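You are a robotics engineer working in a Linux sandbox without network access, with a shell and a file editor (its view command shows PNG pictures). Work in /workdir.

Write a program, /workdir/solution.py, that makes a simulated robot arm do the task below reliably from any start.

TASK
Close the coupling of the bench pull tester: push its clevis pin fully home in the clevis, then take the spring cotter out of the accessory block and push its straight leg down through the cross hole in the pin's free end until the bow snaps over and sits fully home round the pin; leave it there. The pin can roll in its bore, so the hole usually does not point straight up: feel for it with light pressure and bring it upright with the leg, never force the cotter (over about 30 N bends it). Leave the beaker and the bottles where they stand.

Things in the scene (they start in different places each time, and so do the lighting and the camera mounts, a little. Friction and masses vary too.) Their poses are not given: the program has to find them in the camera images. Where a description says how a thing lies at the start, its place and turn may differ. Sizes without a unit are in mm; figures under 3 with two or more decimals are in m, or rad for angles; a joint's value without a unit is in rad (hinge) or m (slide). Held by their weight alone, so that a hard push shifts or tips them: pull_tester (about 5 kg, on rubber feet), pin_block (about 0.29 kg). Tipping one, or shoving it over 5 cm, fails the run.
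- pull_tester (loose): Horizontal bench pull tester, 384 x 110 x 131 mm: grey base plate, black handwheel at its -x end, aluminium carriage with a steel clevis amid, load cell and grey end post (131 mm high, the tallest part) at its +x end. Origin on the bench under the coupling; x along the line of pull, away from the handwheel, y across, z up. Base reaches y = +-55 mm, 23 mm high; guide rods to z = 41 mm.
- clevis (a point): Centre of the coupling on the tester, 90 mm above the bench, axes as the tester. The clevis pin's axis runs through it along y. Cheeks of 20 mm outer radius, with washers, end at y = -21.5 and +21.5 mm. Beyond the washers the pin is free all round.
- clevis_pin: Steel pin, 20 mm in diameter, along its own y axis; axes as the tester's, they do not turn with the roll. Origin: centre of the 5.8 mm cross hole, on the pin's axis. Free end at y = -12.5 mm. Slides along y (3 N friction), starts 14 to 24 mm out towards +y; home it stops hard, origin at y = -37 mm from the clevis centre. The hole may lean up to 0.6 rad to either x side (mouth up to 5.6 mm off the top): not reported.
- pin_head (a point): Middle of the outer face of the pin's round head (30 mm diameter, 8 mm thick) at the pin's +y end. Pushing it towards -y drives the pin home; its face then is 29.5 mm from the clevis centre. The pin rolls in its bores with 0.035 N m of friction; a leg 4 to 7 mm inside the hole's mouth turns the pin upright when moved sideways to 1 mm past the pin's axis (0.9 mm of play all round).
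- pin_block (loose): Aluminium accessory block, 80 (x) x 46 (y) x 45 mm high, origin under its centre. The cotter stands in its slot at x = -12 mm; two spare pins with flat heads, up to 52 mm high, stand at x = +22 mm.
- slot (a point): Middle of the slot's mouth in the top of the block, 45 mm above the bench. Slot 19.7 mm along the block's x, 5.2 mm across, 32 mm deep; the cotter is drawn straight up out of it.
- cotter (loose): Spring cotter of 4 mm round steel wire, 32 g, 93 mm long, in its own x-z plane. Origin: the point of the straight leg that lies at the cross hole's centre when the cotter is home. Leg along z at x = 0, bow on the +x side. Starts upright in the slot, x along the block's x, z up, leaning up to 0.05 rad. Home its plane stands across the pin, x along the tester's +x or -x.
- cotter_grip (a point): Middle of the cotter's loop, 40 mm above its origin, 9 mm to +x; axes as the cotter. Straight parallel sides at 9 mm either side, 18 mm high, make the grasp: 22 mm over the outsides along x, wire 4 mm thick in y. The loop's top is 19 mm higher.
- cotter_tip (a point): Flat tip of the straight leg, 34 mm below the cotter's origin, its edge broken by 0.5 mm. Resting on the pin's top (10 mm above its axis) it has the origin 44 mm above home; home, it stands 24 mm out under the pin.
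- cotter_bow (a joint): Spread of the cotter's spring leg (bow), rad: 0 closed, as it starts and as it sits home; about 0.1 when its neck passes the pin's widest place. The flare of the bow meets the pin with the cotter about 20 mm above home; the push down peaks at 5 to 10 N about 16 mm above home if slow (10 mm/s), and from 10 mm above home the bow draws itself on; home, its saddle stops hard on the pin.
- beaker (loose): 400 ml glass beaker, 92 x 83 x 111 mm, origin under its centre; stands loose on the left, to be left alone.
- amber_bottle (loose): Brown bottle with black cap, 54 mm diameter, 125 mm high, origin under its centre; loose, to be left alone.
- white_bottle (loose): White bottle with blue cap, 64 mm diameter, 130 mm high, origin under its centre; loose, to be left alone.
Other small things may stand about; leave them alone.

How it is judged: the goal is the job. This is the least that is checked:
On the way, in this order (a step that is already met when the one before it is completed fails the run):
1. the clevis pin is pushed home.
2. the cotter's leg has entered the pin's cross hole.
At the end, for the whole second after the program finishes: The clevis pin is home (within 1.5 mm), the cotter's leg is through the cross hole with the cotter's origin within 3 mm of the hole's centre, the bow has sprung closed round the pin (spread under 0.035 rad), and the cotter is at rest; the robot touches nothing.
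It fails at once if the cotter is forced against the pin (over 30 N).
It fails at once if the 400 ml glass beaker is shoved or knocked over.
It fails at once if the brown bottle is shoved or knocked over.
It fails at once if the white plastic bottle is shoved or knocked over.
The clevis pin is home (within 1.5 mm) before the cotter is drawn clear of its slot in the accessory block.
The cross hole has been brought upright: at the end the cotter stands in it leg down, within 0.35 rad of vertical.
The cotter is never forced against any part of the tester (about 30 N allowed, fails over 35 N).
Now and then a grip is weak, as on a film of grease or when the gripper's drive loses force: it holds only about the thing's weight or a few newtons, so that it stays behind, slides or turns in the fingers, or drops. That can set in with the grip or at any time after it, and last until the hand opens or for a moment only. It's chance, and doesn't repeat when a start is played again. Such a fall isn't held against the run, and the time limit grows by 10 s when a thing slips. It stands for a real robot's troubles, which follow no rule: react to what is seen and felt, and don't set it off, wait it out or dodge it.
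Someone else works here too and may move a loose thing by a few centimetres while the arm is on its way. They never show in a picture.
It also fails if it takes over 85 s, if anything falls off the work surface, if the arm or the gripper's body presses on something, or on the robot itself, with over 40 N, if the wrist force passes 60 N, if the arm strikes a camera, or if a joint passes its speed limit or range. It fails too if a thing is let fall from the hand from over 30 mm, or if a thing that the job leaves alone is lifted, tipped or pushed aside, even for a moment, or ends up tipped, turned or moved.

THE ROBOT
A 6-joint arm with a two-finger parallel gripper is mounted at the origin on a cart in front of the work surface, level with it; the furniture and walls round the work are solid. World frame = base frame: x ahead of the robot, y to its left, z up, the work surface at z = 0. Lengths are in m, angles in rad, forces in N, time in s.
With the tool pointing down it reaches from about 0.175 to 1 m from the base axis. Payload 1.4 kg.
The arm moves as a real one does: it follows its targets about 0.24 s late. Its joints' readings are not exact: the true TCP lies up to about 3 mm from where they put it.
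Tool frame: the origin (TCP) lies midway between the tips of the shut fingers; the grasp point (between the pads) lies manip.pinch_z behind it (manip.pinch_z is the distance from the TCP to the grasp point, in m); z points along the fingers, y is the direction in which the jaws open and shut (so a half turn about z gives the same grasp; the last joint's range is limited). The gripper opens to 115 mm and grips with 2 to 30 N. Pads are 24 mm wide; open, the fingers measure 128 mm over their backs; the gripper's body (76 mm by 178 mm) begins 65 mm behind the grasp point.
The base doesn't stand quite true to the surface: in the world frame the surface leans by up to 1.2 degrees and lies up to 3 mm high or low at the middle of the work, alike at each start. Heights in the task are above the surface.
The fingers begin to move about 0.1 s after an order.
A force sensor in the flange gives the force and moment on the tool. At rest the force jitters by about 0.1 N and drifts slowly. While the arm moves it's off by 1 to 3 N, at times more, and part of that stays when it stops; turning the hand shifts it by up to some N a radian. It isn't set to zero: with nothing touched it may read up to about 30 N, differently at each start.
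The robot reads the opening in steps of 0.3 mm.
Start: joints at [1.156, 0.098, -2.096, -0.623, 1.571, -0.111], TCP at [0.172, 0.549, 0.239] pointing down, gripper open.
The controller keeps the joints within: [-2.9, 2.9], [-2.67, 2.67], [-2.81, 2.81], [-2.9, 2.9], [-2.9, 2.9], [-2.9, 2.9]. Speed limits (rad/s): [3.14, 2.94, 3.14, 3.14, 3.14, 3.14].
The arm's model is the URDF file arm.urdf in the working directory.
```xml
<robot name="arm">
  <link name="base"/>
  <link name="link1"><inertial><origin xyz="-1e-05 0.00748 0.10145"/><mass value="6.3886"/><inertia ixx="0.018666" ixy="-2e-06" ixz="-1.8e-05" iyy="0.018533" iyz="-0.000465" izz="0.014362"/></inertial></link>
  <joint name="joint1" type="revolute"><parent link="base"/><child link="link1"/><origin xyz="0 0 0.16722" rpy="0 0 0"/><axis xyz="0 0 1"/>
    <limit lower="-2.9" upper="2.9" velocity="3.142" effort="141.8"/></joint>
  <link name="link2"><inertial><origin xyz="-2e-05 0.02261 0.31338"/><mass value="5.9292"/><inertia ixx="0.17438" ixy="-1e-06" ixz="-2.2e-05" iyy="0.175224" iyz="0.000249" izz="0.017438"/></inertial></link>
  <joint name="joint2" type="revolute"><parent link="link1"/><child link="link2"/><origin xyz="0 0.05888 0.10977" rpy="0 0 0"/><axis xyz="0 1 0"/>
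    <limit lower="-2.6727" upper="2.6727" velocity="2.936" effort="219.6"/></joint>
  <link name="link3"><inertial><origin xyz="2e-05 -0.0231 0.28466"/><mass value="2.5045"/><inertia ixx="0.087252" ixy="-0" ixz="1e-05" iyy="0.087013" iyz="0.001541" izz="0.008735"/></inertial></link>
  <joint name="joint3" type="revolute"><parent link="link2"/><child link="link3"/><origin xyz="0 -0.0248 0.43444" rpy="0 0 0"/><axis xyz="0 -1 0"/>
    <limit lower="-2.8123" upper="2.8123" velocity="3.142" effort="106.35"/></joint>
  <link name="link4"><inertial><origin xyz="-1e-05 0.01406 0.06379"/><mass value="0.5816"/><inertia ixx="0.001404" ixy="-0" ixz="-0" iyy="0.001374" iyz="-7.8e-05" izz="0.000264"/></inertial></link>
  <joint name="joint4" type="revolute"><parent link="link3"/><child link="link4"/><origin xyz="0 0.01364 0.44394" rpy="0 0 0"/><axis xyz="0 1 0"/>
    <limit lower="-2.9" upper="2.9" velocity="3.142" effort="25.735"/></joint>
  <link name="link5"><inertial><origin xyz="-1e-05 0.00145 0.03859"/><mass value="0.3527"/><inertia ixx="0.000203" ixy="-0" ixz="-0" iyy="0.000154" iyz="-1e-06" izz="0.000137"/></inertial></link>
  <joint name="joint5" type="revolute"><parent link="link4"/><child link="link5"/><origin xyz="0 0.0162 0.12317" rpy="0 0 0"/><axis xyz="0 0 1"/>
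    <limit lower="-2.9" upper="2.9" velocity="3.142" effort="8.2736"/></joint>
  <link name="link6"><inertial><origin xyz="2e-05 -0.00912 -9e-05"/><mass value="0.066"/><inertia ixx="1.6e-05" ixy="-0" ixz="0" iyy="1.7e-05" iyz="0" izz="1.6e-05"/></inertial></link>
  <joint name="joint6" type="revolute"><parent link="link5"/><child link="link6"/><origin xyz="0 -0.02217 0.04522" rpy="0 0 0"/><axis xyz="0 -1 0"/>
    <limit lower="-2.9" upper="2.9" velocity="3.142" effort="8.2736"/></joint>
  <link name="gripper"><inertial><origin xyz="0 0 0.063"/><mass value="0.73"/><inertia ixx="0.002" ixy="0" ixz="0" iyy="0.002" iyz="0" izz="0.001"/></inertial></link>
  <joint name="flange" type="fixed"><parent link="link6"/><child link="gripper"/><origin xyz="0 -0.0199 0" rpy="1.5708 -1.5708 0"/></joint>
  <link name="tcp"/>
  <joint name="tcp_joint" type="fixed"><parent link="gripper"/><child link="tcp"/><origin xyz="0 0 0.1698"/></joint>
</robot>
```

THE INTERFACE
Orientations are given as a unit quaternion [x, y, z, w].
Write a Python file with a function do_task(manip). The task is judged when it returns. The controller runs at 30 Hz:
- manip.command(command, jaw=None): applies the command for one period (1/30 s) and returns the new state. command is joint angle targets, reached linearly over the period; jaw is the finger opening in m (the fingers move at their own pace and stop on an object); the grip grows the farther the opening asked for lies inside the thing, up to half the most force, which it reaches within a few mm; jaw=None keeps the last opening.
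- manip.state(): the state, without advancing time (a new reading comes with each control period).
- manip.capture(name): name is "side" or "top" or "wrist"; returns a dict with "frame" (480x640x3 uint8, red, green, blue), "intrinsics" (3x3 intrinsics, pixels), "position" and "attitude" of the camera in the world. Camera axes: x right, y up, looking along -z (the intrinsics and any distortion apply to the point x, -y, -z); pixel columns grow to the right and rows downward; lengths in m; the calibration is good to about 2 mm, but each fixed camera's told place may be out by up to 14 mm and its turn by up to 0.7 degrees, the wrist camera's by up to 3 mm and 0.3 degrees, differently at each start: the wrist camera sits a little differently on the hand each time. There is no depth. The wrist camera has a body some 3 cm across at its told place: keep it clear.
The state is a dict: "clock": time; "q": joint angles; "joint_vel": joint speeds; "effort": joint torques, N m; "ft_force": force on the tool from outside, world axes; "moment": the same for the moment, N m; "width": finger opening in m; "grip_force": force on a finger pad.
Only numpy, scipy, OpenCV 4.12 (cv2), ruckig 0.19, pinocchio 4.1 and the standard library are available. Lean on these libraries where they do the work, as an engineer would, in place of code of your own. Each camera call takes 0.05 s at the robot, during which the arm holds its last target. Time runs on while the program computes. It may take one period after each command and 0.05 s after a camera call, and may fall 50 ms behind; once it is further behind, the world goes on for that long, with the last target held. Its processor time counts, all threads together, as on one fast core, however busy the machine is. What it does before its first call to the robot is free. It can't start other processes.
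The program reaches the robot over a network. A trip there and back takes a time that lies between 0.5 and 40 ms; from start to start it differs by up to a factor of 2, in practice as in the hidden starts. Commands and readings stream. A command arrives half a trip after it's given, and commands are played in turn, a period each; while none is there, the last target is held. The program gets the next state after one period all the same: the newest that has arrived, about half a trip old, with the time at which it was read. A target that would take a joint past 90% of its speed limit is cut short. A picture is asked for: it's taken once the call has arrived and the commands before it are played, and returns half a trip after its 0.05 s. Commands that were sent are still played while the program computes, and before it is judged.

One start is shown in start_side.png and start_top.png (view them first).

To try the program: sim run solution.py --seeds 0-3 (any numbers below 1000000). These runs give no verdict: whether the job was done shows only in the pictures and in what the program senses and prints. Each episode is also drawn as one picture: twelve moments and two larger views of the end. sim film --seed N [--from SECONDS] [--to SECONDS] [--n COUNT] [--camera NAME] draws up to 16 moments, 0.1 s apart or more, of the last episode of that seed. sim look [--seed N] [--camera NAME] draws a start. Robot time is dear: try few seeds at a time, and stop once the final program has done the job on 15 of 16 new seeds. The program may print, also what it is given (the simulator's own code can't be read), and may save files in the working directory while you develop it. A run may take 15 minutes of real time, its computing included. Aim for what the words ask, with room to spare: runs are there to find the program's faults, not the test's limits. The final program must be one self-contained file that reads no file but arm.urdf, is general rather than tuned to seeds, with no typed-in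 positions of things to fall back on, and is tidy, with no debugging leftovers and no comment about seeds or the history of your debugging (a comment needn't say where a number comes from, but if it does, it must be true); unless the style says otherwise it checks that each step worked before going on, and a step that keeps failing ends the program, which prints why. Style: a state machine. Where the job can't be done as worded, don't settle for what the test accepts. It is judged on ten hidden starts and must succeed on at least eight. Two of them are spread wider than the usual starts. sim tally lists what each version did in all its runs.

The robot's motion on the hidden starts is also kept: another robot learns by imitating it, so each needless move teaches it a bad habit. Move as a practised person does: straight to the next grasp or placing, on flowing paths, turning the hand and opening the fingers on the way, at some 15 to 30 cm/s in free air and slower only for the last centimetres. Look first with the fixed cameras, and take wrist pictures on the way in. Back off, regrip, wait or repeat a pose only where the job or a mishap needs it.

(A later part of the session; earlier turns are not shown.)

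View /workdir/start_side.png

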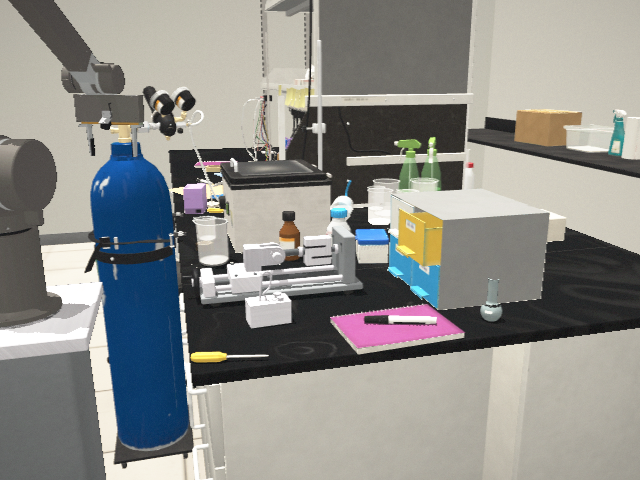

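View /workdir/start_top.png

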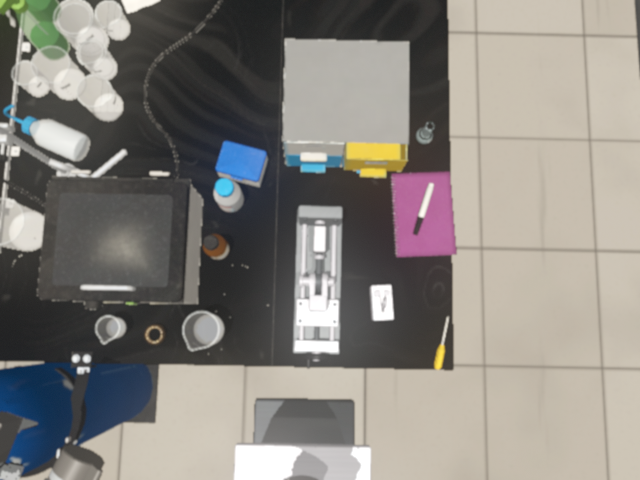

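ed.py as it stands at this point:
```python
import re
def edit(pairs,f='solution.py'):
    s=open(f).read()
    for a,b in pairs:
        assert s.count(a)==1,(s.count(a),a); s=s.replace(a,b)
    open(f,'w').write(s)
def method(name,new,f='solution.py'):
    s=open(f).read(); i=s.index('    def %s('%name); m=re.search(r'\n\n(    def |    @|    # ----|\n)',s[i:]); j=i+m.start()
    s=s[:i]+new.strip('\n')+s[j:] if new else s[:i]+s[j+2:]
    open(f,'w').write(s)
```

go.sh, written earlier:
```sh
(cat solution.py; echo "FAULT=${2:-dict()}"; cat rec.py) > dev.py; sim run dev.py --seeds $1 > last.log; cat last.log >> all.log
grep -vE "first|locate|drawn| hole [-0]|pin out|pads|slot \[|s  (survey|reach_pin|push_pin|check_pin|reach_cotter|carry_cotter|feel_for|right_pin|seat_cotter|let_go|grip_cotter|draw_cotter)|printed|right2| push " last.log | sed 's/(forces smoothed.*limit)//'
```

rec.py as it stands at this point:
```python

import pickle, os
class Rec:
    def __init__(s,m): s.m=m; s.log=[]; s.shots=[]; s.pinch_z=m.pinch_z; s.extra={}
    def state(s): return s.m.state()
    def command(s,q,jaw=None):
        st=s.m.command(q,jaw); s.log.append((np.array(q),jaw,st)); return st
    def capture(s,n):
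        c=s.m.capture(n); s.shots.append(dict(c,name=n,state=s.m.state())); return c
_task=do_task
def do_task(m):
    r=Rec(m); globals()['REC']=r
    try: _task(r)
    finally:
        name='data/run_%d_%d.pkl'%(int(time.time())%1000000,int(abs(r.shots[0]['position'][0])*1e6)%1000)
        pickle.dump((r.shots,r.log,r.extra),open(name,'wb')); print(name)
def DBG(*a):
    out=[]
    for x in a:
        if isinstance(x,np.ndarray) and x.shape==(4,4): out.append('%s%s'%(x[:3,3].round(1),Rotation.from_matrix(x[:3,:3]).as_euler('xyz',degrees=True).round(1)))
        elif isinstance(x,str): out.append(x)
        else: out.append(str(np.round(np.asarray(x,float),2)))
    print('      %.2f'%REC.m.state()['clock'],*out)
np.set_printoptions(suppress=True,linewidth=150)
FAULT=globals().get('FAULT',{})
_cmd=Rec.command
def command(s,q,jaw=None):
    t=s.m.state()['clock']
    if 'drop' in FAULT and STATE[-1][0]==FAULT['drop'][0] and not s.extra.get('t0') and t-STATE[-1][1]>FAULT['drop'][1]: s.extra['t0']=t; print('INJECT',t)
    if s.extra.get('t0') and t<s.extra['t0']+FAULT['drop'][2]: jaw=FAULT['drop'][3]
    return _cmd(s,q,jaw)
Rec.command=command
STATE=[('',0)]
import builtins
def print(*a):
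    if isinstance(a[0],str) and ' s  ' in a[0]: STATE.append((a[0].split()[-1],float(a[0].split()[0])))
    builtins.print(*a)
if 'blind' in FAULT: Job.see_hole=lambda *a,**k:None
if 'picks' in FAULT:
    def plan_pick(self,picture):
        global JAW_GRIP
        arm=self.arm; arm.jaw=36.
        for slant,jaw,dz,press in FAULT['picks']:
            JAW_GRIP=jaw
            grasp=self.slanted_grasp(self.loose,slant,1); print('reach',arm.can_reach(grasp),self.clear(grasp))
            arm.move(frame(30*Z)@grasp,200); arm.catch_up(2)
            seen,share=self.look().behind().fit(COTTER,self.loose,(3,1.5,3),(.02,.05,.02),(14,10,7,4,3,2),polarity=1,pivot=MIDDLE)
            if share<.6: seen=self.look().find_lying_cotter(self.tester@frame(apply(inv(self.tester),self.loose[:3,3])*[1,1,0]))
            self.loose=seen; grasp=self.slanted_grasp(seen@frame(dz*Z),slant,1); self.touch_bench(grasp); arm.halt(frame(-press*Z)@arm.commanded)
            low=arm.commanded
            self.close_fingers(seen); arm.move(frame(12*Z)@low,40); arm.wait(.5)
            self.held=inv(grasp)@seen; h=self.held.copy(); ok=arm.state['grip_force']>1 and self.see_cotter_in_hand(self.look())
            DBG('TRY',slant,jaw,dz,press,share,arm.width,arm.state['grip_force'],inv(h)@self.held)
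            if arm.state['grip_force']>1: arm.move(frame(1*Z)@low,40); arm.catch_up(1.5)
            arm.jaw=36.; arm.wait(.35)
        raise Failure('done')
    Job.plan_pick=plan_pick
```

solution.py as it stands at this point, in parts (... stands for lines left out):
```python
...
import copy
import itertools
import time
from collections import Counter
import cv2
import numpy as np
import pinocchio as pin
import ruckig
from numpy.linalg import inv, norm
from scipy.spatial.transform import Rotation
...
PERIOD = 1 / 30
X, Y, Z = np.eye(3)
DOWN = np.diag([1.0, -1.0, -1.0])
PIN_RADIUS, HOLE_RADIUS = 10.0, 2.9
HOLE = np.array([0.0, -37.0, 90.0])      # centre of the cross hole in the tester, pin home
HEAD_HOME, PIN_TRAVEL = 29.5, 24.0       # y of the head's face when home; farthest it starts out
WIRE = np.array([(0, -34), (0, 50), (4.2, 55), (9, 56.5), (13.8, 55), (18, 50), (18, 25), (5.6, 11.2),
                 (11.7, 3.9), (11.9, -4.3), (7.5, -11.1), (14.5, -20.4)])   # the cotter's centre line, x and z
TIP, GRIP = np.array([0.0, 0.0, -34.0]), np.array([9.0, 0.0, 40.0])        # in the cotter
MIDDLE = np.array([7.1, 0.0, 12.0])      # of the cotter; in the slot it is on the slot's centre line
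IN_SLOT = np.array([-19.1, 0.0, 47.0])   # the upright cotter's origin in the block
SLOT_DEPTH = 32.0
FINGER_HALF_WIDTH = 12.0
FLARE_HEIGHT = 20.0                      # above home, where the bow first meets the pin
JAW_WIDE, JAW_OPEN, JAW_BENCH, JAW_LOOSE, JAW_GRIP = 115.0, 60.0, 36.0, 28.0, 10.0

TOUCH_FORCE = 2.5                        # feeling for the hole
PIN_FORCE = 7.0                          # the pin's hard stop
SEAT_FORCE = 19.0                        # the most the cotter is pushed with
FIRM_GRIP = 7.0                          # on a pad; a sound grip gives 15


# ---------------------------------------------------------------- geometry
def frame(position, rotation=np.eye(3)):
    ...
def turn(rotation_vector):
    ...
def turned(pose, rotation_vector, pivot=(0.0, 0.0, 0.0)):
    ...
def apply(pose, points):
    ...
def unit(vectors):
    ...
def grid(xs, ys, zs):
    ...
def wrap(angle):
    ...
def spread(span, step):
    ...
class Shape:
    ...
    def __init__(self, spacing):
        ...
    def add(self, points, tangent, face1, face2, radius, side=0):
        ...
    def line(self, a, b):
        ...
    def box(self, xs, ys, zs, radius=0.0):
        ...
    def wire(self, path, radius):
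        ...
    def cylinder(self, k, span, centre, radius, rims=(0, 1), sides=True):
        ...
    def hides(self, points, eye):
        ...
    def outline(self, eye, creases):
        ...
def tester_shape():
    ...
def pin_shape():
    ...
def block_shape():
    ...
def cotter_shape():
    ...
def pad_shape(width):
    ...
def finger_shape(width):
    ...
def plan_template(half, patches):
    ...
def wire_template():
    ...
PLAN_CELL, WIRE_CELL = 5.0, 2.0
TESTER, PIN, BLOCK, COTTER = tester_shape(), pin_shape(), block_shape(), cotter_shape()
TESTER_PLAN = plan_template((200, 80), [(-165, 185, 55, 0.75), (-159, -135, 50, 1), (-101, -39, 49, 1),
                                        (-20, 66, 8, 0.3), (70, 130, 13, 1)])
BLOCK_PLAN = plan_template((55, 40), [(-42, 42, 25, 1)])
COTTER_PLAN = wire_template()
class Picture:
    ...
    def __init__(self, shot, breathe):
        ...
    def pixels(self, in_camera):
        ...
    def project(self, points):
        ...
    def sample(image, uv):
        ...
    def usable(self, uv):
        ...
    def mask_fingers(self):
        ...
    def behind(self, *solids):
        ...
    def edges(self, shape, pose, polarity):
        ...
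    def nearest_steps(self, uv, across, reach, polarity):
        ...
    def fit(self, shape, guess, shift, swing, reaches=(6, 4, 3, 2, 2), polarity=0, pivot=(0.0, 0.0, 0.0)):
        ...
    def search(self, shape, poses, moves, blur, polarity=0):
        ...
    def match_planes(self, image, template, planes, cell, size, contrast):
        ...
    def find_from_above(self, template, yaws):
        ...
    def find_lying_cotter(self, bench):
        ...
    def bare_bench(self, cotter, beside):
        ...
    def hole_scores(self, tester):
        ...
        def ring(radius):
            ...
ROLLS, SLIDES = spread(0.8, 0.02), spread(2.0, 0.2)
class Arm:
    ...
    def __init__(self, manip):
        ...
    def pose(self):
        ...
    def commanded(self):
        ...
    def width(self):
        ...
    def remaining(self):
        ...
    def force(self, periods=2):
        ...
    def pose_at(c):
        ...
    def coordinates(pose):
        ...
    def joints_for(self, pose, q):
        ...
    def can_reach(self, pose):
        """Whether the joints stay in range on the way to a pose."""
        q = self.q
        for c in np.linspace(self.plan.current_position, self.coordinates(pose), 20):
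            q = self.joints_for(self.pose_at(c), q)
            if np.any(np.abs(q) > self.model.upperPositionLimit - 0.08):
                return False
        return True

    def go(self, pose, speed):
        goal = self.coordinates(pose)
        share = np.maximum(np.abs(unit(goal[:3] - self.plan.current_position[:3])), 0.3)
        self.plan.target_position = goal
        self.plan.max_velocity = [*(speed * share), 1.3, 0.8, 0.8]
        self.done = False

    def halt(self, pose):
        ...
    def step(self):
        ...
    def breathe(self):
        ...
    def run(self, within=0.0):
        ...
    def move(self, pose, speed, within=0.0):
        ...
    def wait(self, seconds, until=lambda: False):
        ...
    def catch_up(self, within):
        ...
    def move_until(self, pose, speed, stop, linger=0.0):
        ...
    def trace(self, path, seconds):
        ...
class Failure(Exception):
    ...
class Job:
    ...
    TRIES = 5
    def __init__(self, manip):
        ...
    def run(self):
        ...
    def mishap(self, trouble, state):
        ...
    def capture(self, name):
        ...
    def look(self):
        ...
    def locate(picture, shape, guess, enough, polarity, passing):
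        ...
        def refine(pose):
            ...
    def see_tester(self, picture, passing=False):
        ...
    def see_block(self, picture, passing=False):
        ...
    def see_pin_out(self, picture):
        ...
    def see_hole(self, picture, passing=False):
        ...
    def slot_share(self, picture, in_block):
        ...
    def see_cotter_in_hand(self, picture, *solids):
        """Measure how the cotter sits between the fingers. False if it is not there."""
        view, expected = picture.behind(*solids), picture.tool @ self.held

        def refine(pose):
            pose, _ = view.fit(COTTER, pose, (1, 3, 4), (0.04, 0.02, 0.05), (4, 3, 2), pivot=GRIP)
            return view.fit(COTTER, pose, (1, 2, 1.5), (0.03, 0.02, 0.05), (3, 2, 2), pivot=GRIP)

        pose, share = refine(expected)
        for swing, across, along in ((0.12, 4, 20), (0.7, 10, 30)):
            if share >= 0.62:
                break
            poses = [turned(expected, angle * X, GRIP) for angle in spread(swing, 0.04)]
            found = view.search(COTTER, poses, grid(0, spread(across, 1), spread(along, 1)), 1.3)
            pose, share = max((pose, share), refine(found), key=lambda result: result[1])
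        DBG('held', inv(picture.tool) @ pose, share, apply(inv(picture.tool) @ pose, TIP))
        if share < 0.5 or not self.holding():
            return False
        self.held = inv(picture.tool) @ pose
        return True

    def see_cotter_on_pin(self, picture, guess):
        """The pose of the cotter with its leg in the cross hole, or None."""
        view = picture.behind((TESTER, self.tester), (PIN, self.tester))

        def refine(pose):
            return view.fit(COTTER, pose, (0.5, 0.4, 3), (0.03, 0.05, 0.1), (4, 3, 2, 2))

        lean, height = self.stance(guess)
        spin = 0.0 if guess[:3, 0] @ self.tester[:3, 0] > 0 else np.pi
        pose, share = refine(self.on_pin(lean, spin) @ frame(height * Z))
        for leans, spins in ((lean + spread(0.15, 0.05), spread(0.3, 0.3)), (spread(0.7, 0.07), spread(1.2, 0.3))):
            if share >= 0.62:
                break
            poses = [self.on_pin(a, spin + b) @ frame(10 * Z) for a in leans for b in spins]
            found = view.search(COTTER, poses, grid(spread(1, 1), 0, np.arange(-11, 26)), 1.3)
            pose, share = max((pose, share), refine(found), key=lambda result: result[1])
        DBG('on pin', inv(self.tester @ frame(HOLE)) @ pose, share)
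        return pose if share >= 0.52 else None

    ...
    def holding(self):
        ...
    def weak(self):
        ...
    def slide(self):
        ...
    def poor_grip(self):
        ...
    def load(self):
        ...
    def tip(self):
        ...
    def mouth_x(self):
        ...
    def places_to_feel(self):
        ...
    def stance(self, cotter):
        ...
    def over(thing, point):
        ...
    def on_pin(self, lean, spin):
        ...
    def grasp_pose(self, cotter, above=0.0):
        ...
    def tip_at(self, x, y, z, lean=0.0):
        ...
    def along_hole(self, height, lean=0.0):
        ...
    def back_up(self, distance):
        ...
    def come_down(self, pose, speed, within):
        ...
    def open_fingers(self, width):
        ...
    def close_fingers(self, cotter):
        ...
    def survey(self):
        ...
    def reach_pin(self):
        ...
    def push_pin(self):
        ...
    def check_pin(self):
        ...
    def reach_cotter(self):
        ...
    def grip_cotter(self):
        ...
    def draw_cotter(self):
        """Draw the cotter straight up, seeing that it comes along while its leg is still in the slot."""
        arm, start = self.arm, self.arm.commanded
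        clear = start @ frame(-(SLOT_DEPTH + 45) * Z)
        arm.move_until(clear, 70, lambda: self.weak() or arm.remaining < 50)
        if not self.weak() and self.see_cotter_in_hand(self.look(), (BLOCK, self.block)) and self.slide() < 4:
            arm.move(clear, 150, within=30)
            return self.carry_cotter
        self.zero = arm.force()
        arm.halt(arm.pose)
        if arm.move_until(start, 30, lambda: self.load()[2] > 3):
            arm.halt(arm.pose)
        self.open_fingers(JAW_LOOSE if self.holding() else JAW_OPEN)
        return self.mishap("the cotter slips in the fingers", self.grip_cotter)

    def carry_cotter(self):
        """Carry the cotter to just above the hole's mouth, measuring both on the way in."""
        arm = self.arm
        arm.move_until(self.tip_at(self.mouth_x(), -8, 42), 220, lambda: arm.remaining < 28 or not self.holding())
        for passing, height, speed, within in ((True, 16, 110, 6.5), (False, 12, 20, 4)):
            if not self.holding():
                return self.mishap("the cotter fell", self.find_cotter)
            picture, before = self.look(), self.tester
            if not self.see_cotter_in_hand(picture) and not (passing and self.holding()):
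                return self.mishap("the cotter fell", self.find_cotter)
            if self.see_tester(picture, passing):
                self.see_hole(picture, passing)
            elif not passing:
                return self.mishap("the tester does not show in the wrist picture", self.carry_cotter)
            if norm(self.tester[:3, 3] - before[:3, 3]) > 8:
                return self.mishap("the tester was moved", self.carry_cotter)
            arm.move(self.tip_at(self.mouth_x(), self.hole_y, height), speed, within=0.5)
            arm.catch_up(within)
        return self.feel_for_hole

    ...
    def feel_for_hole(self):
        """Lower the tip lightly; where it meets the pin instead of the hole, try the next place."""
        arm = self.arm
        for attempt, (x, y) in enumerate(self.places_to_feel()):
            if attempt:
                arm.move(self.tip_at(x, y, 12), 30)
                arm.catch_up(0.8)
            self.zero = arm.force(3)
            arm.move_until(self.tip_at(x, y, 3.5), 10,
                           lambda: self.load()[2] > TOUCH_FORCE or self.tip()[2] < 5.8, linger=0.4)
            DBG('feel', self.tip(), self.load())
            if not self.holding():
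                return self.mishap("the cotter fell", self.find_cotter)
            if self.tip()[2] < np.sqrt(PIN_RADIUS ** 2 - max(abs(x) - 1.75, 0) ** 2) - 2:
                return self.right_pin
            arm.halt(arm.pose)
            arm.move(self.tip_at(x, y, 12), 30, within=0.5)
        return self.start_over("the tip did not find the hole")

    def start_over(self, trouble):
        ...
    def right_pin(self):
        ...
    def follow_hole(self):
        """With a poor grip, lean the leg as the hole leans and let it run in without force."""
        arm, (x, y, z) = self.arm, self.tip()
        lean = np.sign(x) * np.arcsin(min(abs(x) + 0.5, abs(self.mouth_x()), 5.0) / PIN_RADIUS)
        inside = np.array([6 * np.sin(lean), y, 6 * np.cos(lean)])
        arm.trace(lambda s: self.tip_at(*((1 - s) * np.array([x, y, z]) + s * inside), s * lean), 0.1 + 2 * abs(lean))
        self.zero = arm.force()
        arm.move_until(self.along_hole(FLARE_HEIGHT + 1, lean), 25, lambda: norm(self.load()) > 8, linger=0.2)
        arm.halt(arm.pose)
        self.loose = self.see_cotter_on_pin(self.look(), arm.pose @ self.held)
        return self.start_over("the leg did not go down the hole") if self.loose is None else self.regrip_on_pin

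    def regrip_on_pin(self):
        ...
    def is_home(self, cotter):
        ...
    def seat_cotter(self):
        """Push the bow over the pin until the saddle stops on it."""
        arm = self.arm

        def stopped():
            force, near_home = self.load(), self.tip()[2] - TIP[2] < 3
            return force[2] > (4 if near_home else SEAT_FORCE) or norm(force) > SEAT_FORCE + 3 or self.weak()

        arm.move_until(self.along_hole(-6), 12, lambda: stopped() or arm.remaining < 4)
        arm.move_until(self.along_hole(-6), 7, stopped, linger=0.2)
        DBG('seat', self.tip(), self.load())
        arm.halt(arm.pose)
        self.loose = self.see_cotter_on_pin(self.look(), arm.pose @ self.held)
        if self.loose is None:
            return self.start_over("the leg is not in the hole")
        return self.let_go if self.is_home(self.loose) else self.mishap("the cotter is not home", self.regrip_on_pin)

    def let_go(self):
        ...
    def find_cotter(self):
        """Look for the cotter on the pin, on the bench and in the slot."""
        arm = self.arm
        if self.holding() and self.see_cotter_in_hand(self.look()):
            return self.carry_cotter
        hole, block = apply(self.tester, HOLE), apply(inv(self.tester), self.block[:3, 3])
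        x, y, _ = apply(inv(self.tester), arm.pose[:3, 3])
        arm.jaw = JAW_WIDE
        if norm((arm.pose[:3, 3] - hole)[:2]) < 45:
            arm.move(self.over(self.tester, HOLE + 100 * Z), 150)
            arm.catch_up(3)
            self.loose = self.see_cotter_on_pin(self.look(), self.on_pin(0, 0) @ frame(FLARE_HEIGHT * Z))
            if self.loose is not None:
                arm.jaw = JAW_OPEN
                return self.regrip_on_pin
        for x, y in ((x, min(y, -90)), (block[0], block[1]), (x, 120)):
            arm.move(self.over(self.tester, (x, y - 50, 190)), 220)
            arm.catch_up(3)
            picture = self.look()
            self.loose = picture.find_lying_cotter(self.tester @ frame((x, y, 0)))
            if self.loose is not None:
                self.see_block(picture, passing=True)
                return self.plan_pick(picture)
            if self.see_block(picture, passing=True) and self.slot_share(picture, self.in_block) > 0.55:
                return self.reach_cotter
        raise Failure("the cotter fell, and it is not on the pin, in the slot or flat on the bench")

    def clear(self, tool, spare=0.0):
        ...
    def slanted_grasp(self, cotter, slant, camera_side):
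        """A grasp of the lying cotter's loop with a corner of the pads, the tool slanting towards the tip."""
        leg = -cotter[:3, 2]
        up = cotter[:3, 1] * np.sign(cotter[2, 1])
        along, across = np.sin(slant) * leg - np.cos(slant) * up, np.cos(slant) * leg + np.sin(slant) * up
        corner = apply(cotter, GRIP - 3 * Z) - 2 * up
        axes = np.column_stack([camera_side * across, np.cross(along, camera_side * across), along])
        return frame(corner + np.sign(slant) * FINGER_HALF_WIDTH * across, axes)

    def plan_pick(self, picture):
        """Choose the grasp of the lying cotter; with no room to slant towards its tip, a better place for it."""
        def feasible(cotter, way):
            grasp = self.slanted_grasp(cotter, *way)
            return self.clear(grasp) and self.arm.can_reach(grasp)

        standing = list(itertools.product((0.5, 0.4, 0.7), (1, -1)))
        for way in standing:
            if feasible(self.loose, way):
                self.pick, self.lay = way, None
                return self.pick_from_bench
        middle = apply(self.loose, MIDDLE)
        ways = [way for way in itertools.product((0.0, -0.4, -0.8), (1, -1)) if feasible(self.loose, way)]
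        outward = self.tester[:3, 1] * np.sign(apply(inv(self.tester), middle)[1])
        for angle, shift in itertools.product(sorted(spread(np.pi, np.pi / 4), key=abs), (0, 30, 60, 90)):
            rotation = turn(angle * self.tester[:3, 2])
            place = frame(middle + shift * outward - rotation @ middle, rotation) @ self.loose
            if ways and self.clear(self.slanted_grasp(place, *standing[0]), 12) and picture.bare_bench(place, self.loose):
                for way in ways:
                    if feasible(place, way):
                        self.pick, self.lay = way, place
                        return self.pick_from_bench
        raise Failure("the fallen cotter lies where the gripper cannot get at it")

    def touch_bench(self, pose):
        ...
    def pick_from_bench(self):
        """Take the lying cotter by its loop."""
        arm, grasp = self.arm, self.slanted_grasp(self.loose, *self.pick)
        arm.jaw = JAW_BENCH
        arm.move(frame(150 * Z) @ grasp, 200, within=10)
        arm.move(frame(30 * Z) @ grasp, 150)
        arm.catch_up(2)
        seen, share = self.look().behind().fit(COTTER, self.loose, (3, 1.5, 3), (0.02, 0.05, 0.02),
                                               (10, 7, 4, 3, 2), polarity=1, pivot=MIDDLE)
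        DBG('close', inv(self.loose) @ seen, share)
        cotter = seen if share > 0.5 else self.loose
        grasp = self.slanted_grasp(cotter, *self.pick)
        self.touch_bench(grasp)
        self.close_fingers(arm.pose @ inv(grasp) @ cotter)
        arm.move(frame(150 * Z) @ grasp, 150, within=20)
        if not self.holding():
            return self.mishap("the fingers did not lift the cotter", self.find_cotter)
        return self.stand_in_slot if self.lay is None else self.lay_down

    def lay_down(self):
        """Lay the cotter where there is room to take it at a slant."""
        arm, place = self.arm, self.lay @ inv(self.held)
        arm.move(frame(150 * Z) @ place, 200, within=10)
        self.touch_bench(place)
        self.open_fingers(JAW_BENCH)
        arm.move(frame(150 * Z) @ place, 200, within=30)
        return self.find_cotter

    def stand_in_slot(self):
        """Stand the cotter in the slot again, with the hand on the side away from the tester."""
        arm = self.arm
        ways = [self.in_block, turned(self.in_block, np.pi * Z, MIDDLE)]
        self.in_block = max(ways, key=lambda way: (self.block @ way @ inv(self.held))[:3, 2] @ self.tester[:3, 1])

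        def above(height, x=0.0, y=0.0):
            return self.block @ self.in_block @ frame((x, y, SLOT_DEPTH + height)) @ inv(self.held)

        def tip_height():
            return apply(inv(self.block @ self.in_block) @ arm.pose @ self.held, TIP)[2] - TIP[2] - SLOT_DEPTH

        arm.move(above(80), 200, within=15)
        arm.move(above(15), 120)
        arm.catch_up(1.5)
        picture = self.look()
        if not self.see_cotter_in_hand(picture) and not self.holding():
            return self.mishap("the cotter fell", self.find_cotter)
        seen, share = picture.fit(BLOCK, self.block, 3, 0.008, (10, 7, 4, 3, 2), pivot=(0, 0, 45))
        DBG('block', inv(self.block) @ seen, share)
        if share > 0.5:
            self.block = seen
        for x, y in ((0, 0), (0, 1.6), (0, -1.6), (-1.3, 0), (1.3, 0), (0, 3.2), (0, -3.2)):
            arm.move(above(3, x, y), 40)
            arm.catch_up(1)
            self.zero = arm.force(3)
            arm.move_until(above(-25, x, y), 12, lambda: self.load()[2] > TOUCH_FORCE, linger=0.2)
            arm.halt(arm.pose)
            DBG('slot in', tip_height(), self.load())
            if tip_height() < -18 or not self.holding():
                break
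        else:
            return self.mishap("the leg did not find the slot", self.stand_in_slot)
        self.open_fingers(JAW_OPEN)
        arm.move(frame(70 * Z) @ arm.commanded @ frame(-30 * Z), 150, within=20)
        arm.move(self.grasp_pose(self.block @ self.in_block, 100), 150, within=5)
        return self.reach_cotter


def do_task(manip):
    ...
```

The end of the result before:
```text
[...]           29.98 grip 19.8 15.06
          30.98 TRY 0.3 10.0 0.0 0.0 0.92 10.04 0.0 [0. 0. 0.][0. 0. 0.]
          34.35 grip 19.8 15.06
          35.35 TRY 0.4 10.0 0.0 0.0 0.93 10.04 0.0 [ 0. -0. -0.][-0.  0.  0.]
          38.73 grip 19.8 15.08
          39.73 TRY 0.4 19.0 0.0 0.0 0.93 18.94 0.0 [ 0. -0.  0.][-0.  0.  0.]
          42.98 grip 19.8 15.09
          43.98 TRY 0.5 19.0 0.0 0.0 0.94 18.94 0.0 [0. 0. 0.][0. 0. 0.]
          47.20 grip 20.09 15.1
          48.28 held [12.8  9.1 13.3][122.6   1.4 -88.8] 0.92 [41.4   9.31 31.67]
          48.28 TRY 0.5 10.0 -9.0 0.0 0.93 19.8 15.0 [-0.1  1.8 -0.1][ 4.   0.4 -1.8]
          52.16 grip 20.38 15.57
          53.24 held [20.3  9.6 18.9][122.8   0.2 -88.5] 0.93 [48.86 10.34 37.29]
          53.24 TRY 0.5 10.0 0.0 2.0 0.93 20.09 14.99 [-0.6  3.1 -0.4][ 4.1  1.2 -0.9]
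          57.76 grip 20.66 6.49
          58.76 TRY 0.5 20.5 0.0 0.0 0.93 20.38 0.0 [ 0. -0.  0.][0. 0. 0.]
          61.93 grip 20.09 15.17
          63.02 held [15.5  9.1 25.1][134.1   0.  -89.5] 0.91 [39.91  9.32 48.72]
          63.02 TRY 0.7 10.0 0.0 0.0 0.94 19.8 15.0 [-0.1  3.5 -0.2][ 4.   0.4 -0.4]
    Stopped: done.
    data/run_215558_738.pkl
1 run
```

```bash
cd /workdir; python - <<'E'
from ed import *
edit([("corner = apply(cotter, GRIP - 3 * Z) - 2 * up","corner = apply(cotter, GRIP - (10 if slant else 3) * Z) - 2 * up"),
("itertools.product((0.5, 0.4, 0.7), (1, -1))","itertools.product((0.7,), (1, -1))"),
("        standing = list(itertools.product((0.7,), (1, -1)))\n","        standing = [(SLANT, 1), (SLANT, -1)]\n"),
("(0.0, -0.4, -0.8)","(0.0, -0.4, -SLANT)"),
("TOUCH_FORCE = 2.5 ","SLANT = 0.7                              # of the tool when it takes a fallen cotter\n\nTOUCH_FORCE = 2.5 "),
("28.0, 10.0\n\nSLANT","28.0, 10.0\nSLANT"),
('''"""Whether the joints stay in range on the way to a pose."""''','''"""Whether the joints stay in range on the way to a pose, and the wrist ends well above the bench."""'''),
("""                return False
        return True

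    def go(""","""                return False
        return 1000 * self.data.oMi[4].translation[2] > 130

    def go("""),
("""            if ways and self.clear(self.slanted_grasp(place, *standing[0]), 12) and picture.bare_bench(place, self.loose):
""","""            if any(feasible(place, way, 12) for way in standing) and picture.bare_bench(place, self.loose):
"""),
("def feasible(cotter, way):","def feasible(cotter, way, spare=0.0):"),("return self.clear(grasp) and self","return self.clear(grasp, spare) and self"),
("""        self.touch_bench(grasp)
        self.close_fingers(arm.pose @ inv(grasp) @ cotter)
""","""        self.touch_bench(grasp)
        arm.halt(frame(-0.7 * Z) @ arm.commanded)        # stay on the bench while the fingers shut
        self.close_fingers(arm.pose @ inv(grasp) @ cotter)
"""),
("""            grasp = self.slanted_grasp(cotter, *way)
""","""            self.arm.breathe()
            grasp = self.slanted_grasp(cotter, *way)
"""),
])
E
sh go.sh 6-7 "dict(drop=('carry_cotter',0.6,0.45,0.026))"
```

```text
seed 6: ran (72.76 s)
  peaks : {'wrist_N': 17.23, 'joint_speed': 0.45}
          9.82 grip 21.24 15.0
          10.44 held [ 0.4 -9.6 29.7][180.   -0.8  90.5] 0.85 [  0.39 -10.13  63.69]
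    INJECT 11.2083
             the cotter fell
     11.9 s  find_cotter
          13.78 lying [ 536.9 -154.7    5.2][ 89.7   0.9 125.7] [0.97 0.97 0.35 0.35 0.26 0.56]
     13.8 s  pick_from_bench
          18.63 close [1.4 0.6 0.6][-0.1  0.1  0.2] 0.91
          20.53 bench [ 0.06 -0.02 -1.26] [-4.25  0.89  6.52]
          20.87 grip 21.24 16.33
             the fingers did not lift the cotter
     21.9 s  find_cotter
          26.07 lying [ 536.9 -154.9    5.6][ 90.1   1.  125.8] [0.97 0.97 0.33 0.55 0.26 0.38]
     26.1 s  pick_from_bench
          30.82 close [1.1 1.1 0.3][ 0.1 -0.   0.2] 0.91
          32.83 bench [ 0.07 -0.02 -1.77] [-1.93  1.61  5.14]
          33.16 grip 21.24 15.81
     34.2 s  lay_down
          37.83 bench [ 0.17 -0.07 -0.71] [-1.98  0.44  3.66]
     38.9 s  find_cotter
          43.01 lying [ 533.3 -216.     6. ][ 90.1   0.9 125.1] [0.98 0.98 0.98 0.36 0.33 0.54]
     43.0 s  pick_from_bench
          47.38 close [ 0.8 -0.5  1.6][ 0.4  0.1 -0.1] 0.94
          49.25 bench [ 0.09 -0.07 -0.92] [-0.96  0.2   2.63]
          49.58 grip 19.8 15.17
     50.6 s  stand_in_slot
          53.60 held [12.6 -8.9 18.8][-130.7   -0.8   91.6] 0.82 [38.4  -8.47 40.97]
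          53.60 block [-1.3 -2.  -1. ][ 0.1  0.4 -0.1] 0.95
          56.93 slot in -24.52 [ 0.22 -0.03  0.49]
          62.43 grip 21.24 15.0
          63.05 held [-0.5  9.2 30. ][178.1  -0.2 -90.5] 0.85 [ 0.62  9.3  64.01]
          64.76 held [-0.4  9.1 30.6][177.5  -0.1 -90.5] 0.9 [ 1.01  9.14 64.52]
          65.54 held [-0.4  9.1 30.4][177.6  -0.1 -90.5] 0.88 [ 1.06  9.11 64.38]
          66.84 feel [1.59 0.   5.66] [ 0.29  0.4  -0.5 ]
          67.31 right [-0.22  0.13  2.82] [ 2.32  0.63 -0.47]
          70.21 seat [  0.09  -0.02 -34.03] [-2.23  0.22  5.8 ]
          70.29 on pin [-0.7  0.  -0.1][  -0.1   -1.1 -179.8] 0.82
          71.43 on pin [ 0.1 -0.1  1.2][  -0.5    5.  -179.7] 0.88
    The coupling is closed.
    data/run_215667_738.pkl
seed 7: ran (43.27 s, 0.05 s of it while the program computed)
  peaks : {'wrist_N': 11.73, 'joint_speed': 0.44}
          9.51 grip 21.24 14.99
          10.12 held [ 0.2 -9.7 29.7][-179.9   -0.9   90.5] 0.86 [  0.27 -10.18  63.73]
    INJECT 10.9167
             the cotter fell
     11.6 s  find_cotter
          13.52 lying [ 514.6 -148.5    4.9][-89.7  -0.8 -59.6] [0.98 0.98 0.98 0.34 0.37 0.54]
     13.5 s  pick_from_bench
          17.75 close [-1.4  0.6  1.8][-0.6 -0.   0.1] 0.94
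          19.58 bench [ 0.15 -0.06 -0.57] [0.33 0.13 3.78]
          19.92 grip 20.09 15.02
     21.0 s  stand_in_slot
          23.86 held [12.6  9.3 18.4][130.7  -1.6 -90.3] 0.84 [38.34  9.8  40.56]
          23.86 block [-1.  -1.5 -1.6][0.2 0.2 0. ] 0.96
          27.23 slot in -24.56 [ 0.33  0.15 -0.05]
          32.73 grip 21.24 15.0
          33.33 held [-0.3 -9.6 29.6][-178.1   -0.8   90.3] 0.82 [  0.8  -10.05  63.55]
          35.00 held [-0.3 -9.6 30.2][-177.6   -0.8   90.3] 0.89 [  1.09 -10.08  64.17]
          35.77 held [-0.4 -9.6 30.1][-177.6   -0.8   90.1] 0.88 [  1.04 -10.12  64.12]
          37.03 feel [4.04 0.04 5.54] [-0.29  0.33  0.9 ]
          37.80 right [-0.29 -0.1   3.77] [ 3.09  0.95 -0.47]
          40.70 seat [  0.22   0.1  -34.03] [-0.81  0.15  4.13]
          40.77 on pin [ 0.7  0.2 -1.1][ 0.8 -0.7 -0.3] 0.77
          41.91 on pin [0.4 0.1 0.4][ 0.6  8.3 -0.1] 0.77
    The coupling is closed.
    data/run_215635_472.pkl
2 run
```

```bash
cd /workdir; sim film --seed 7 --from 17 --to 32 --n 12 --camera side
```

```text
picture: /workdir/pics/part_2_7.png
```

View /workdir/pics/part_2_7.png

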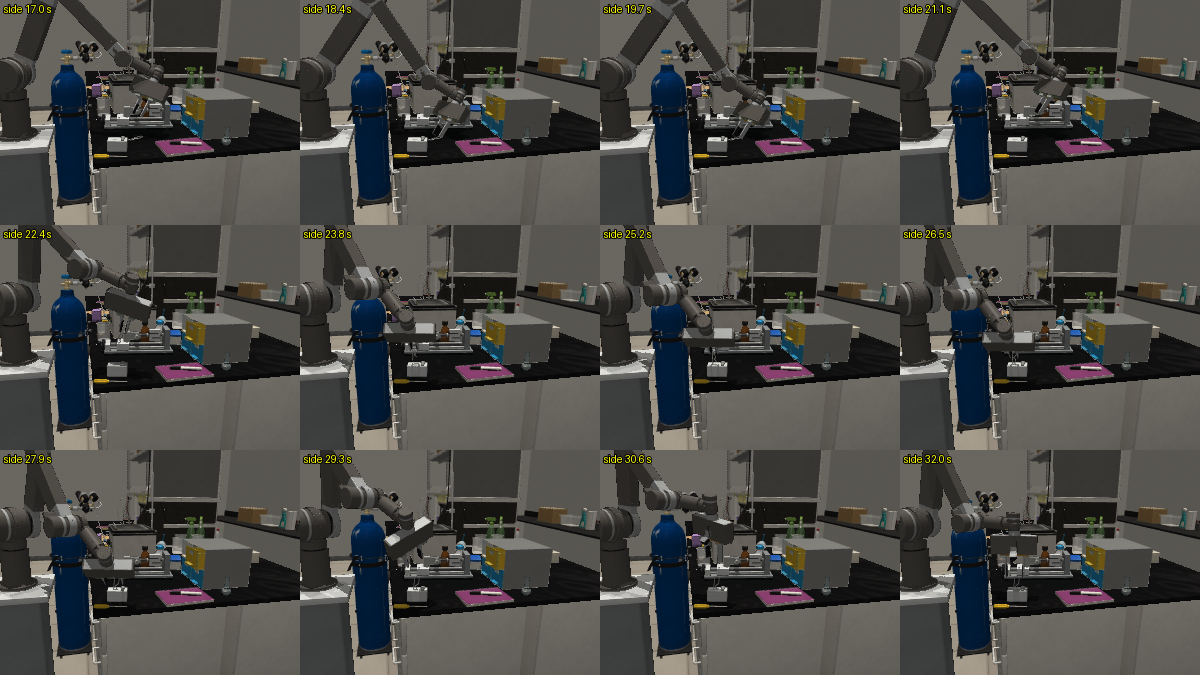

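```bash
cd /workdir; python - <<'E'
from ed import *
edit([("1.3, 0.8, 0.8]","1.5, 1.1, 1.1]"),("TRIES = 5","TRIES = 6"),
("""        if self.holding() and self.see_cotter_in_hand(self.look()):
            return self.carry_cotter
""",""),
("""            if not self.holding():
                return self.mishap("the cotter fell", self.find_cotter)
            picture, before = self.look(), self.tester
            if not self.see_cotter_in_hand(picture) and not (passing and self.holding()):
                return self.mishap("the cotter fell", self.find_cotter)
""","""            picture, before = self.look(), self.tester
            self.see_cotter_in_hand(picture)
            if not self.holding():
                return self.mishap("the cotter fell", self.find_cotter)
"""),
("""        if not self.weak() and self.see_cotter_in_hand(self.look(), (BLOCK, self.block)) and self.slide() < 4:
""","""        if not self.weak():
            self.see_cotter_in_hand(self.look(), (BLOCK, self.block))
        if self.holding() and not self.weak() and self.slide() < 4:
"""),
('''"""Measure how the cotter sits between the fingers. False if it is not there."""''','''"""Measure how the cotter sits between the fingers, if it shows there."""'''),
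("if share >= 0.62:\n                break\n            poses = [turned(expected","if share >= 0.62 or not self.holding():\n                break\n            poses = [turned(expected"),
("""        if share < 0.5 or not self.holding():
            return False
        self.held = inv(picture.tool) @ pose
        return True
""","""        if share >= 0.5:
            self.held = inv(picture.tool) @ pose
"""),
("""        if not self.see_cotter_in_hand(picture) and not self.holding():
""","""        self.see_cotter_in_hand(picture)
        if not self.holding():
"""),
("""        arm.move(frame(150 * Z) @ grasp, 200, within=10)
        arm.move(frame(30 * Z) @ grasp, 150)
""","""        if norm(arm.pose[:3, 3] - grasp[:3, 3]) > 70:
            arm.move(frame(150 * Z) @ grasp, 220)
        arm.move(frame(30 * Z) @ grasp, 180)
"""),
("(10, 7, 4, 3, 2), polarity=1, pivot=MIDDLE)","(12, 8, 5, 3, 2), polarity=1, pivot=MIDDLE)"),
("""        cotter = seen if share > 0.5 else self.loose
        grasp = self.slanted_grasp(cotter, *self.pick)
""","""        if share < 0.5:
            arm.move(frame(150 * Z) @ grasp, 200, within=20)
            return self.mishap("the cotter does not lie where it was seen", self.find_cotter)
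        self.loose, grasp = seen, self.slanted_grasp(seen, *self.pick)
"""),
("""        self.close_fingers(arm.pose @ inv(grasp) @ cotter)
        arm.move(frame(150 * Z) @ grasp, 150, within=20)
        if not self.holding():
            return self.mishap("the fingers did not lift the cotter", self.find_cotter)
        return self.stand_in_slot if self.lay is None else self.lay_down
""","""        self.close_fingers(arm.pose @ inv(grasp) @ seen)
        if arm.move_until(frame(150 * Z) @ grasp, 150, lambda: self.weak() or arm.remaining < 20) and self.weak():
            arm.halt(arm.pose)
            arm.move(frame(5 * Z) @ grasp if self.holding() else arm.pose, 80)
            self.open_fingers(JAW_BENCH)
            return self.mishap("the fingers did not lift the cotter", self.pick_from_bench)
        return self.stand_in_slot if self.lay is None else self.lay_down
"""),
("""        arm.move(frame(150 * Z) @ place, 200, within=10)
        self.touch_bench(place)
        self.open_fingers(JAW_BENCH)
        arm.move(frame(150 * Z) @ place, 200, within=30)
        return self.find_cotter
""","""        arm.move(frame(150 * Z) @ place, 200)
        if not self.holding():
            return self.mishap("the cotter fell", self.find_cotter)
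        self.touch_bench(place)
        self.open_fingers(JAW_BENCH)
        arm.move(frame(150 * Z) @ place, 220, within=40)
        self.loose, self.pick, self.lay = self.lay, self.standing_ways(self.lay), None
        return self.mishap("the cotter cannot be taken at a slant", self.find_cotter) if self.pick is None else self.pick_from_bench
"""),
("""        self.loose = self.see_cotter_on_pin(self.look(), arm.pose @ self.held)
        if self.loose is None:
            return self.start_over("the leg is not in the hole")
""","""        felt_home = self.load()[2] > 3 and not self.weak() and abs(self.tip()[2] - TIP[2]) < 3
        self.loose = self.see_cotter_on_pin(self.look(), arm.pose @ self.held)
        if self.loose is None:
            if not felt_home:
                return self.start_over("the leg is not in the hole")
            self.loose = arm.pose @ self.held
"""),
("""        self.loose, self.pick, self.lay = self.lay, self.standing_ways(self.lay), None
        return self.mishap("the cotter cannot be taken at a slant", self.find_cotter) if self.pick is None else self.pick_from_bench
""","""        self.loose, self.pick, self.lay = self.lay, self.way_to_take(self.lay, (SLANT,)), None
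        return self.find_cotter if self.pick is None else self.pick_from_bench
"""),
("""                self.see_block(picture, passing=True)
                return self.plan_pick(picture)
""","""                self.see_block(picture, passing=True)
                self.plan_pick(picture)
                return self.pick_from_bench
"""),
("arm.move_until(above(-25, x, y), 12,","arm.move_until(above(-25, x, y), 15,"),
("self.in_block, 100), 150, within=5)","self.in_block, 100), 200)"),
])
method('plan_pick','''
    def way_to_take(self, cotter, slants, spare=0.0):
        """The first (slant, camera side) that gives a free and reachable grasp of the lying cotter, or None."""
        for way in itertools.product(slants, (1, -1)):
            self.arm.breathe()
            grasp = self.slanted_grasp(cotter, *way)
            if self.clear(grasp, spare) and self.arm.can_reach(grasp):
                return way
        return None

    def plan_pick(self, picture):
        """Choose the grasp of the lying cotter and, with no room to slant towards its tip, a better place for it."""
        self.pick, self.lay = self.way_to_take(self.loose, (SLANT,)), None
        if self.pick is not None:
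            return
        self.pick = self.way_to_take(self.loose, (0.0, -0.4, -SLANT))
        if self.pick is None:
            raise Failure("the fallen cotter lies where the gripper cannot get at it")
        middle = apply(self.loose, MIDDLE)
        outward = self.tester[:3, 1] * np.sign(apply(inv(self.tester), middle)[1])
        for angle, shift in itertools.product(sorted(spread(np.pi, np.pi / 4), key=abs), (0, 30, 60, 90)):
            rotation = turn(angle * self.tester[:3, 2])
            place = frame(middle + shift * outward - rotation @ middle, rotation) @ self.loose
            carried = self.slanted_grasp(place, *self.pick)
            if (self.way_to_take(place, (SLANT,), spare=12) and picture.bare_bench(place, self.loose)
                    and self.clear(carried) and self.arm.can_reach(carried)):
                self.lay = place
                return
        raise Failure("there is no free place to lay the fallen cotter")
''')
edit([("    return _cmd(s,q,jaw)","""    if 'weak' in FAULT:
        w=s.extra.get('w',0)
        if w==0 and STATE[-1][0]==FAULT['weak'][0] and t-STATE[-1][1]>FAULT['weak'][1]: w=1; print('INJECT weak',t)
        if w==1 and jaw>0.025: w=2
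        if w==1: jaw=FAULT['weak'][2]
        s.extra['w']=w
    return _cmd(s,q,jaw)""")],'rec.py')
E
sh go.sh 21 "dict(blind=1)"; sh go.sh 16 "dict(weak=('carry_cotter',1.0,0.0211))"; sh go.sh 11 "dict(weak=('right_pin',0.25,0.0213))";  sh go.sh 22 "dict(weak=('seat_cotter',0.2,0.0213))"; sh go.sh 23 "dict(drop=('feel_for_hole',0.5,0.45,0.026))"
```

```text
seed 21: ran (24.52 s)
  peaks : {'wrist_N': 12.5, 'joint_speed': 0.22}
          9.55 grip 21.24 15.0
          10.15 held [-0.2 -9.7 30.4][-179.7   -0.8   90.5] 0.86 [  0.02 -10.15  64.37]
          11.46 held [-0.1 -9.7 30.2][-179.8   -0.8   90.7] 0.92 [  0.06 -10.14  64.15]
          12.26 held [-0.1 -9.7 30.2][-179.8   -0.8   90.5] 0.92 [  0.01 -10.15  64.17]
          13.06 feel [ 0.63 -0.1  10.82] [-1.15 -0.22  3.11]
          14.26 feel [-1.3   0.11 10.79] [-0.5   0.22  2.64]
          15.39 feel [ 2.33 -0.31 10.65] [-0.35 -0.21  3.2 ]
          16.59 feel [-3.05  0.05 10.33] [-0.33 -0.39  2.84]
          18.36 feel [3.79 0.   5.67] [ 0.76 -0.29  0.44]
          19.06 right [-0.32  0.48  3.57] [ 3.79 -0.36  0.48]
          21.99 seat [  0.32  -0.2  -34.34] [-0.95  0.16  5.14]
          22.07 on pin [ 0.8 -0.  -0.6][ 0.4 -0.7 -0.1] 0.8
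          23.20 on pin [0.4 0.  1.1][0.6 8.7 0.2] 0.83
    The coupling is closed.
    data/run_215756_680.pkl
1 run
seed 16: ran (20.32 s)
  peaks : {'wrist_N': 14.19, 'joint_speed': 0.27}; upsets: ['pull_tester was moved 20 mm at 2.4 s']
          9.72 grip 21.24 15.0
          10.32 held [ 0.3 -9.6 30.2][-179.9   -0.7   90.4] 0.89 [ 0.31 -9.98 64.19]
    INJECT weak 11.525
          11.96 held [ 0.4 -9.6 30.3][-179.6   -0.7   90.5] 0.9 [ 0.66 -9.96 64.29]
          12.73 held [ 0.3 -9.6 30.3][-179.6   -0.7   90.1] 0.88 [  0.56 -10.04  64.31]
          14.00 feel [-4.61  0.    5.68] [-0.07 -0.26  0.12]
          14.87 right [0.3  0.07 2.82] [-4.13  0.19  0.78]
          17.80 seat [  0.46   0.01 -34.32] [-1.12  0.34  4.56]
          17.87 on pin [ 0.7  0.  -0.3][-0.1 -0.4 -0.3] 0.79
          19.00 on pin [ 0.3 -0.   1.5][-0.3  8.5 -0.2] 0.78
    The coupling is closed.
    data/run_215786_67.pkl
1 run
seed 11: ran (20.22 s)
  peaks : {'wrist_N': 10.26, 'joint_speed': 0.21}
          9.60 grip 21.24 15.0
          10.22 held [ 0.2 -9.6 29.7][-179.9   -0.8   90. ] 0.72 [  0.28 -10.1   63.67]
          11.47 held [-0.4 -9.6 31.4][-179.8   -0.7   90.8] 0.86 [ -0.28 -10.02  65.42]
          12.35 held [ 0.1 -9.6 30.3][-179.9   -0.6   90.6] 0.91 [ 0.12 -9.96 64.25]
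          13.78 feel [4.74 0.01 5.7 ] [-0.82 -0.11  0.25]
    INJECT weak 14.0833
          14.62 right [-0.16 -0.03  3.74] [ 1.86 -0.25  0.29]
          17.65 seat [  0.75  -0.23 -34.94] [0.24 0.16 4.11]
          17.73 on pin [ 0.8  0.  -0.4][ 0.4 -0.2 -0.1] 0.77
          18.88 on pin [0.5 0.  1.2][0.2 7.9 0.6] 0.78
    The coupling is closed.
    data/run_215822_452.pkl
1 run
seed 22: ran (19.8 s)
  peaks : {'wrist_N': 13.45, 'joint_speed': 0.25}
          9.24 grip 21.24 15.0
          9.84 held [-0.1 -9.5 30.5][-179.9   -0.5   90.4] 0.9 [-0.03 -9.83 64.53]
          11.28 held [ 0.1 -9.6 30.5][-179.7   -0.7   90.5] 0.9 [ 0.33 -9.96 64.47]
          12.08 held [ 0.2 -9.6 30.3][-179.8   -0.7   90.3] 0.9 [ 0.28 -9.95 64.26]
          13.38 feel [4.96 0.03 5.56] [-0.25  0.75  0.1 ]
          14.25 right [-0.3   0.18  3.87] [3.03 0.63 0.22]
    INJECT weak 15.4167
          17.28 seat [  0.5   -0.12 -35.29] [-0.49  0.09  4.24]
          17.35 on pin [ 0.7  0.  -0.8][ 0.9 -0.6  0.5] 0.73
          18.48 on pin [0.4 0.1 1.4][1.2 8.1 0.6] 0.79
    The coupling is closed.
    data/run_215855_18.pkl
1 run
seed 23: ran (25.26 s, 0.05 s of it while the program computed)
  peaks : {'wrist_N': 11.54, 'joint_speed': 0.49}; upsets: ['pull_tester was moved 27 mm at 2.4 s']
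          9.27 grip 21.24 15.0
          9.88 held [-0.1 -9.6 30.7][180.   -0.7  90.6] 0.85 [ -0.07 -10.03  64.67]
          11.07 held [ 0.6 -9.4 29.7][180.   -0.6  90.8] 0.9 [ 0.62 -9.75 63.7 ]
          11.92 held [ 0.7 -9.4 29.9][-179.8   -0.6   91. ] 0.88 [ 0.79 -9.79 63.86]
    INJECT 12.7167
          13.22 feel [3.64 0.1  5.49] [0.23 0.43 0.58]
             the grip is too poor to roll the pin
     13.2 s  follow_hole
          15.33 on pin [ 8.3 -0.2 18.2][ 2.7 20.4  5.8] 0.8
     15.3 s  regrip_on_pin
          15.88 on pin [ 8.8 -0.2 18.2][ 0.9 23.   2.1] 0.79
          16.78 grip 21.24 15.0
          20.08 seat [  0.77   0.12 -34.82] [-1.09  0.17  4.22]
          20.17 on pin [ 0.7 -0.  -1.5][-1.6 -0.2 -2.4] 0.7
          22.08 on pin [0.9 0.1 2.8][1.  9.  7.6] 0.45
             the cotter did not stay home
     22.1 s  regrip_on_pin
          23.10 on pin [-0.1 -0.1 -2.4][ 0.9 11.5 -0.2] 0.57
          23.89 on pin [-0.6  0.1 -3.3][ 1.1 12.7 -0.2] 0.64
    The coupling is closed.
    data/run_215898_258.pkl
1 run
```

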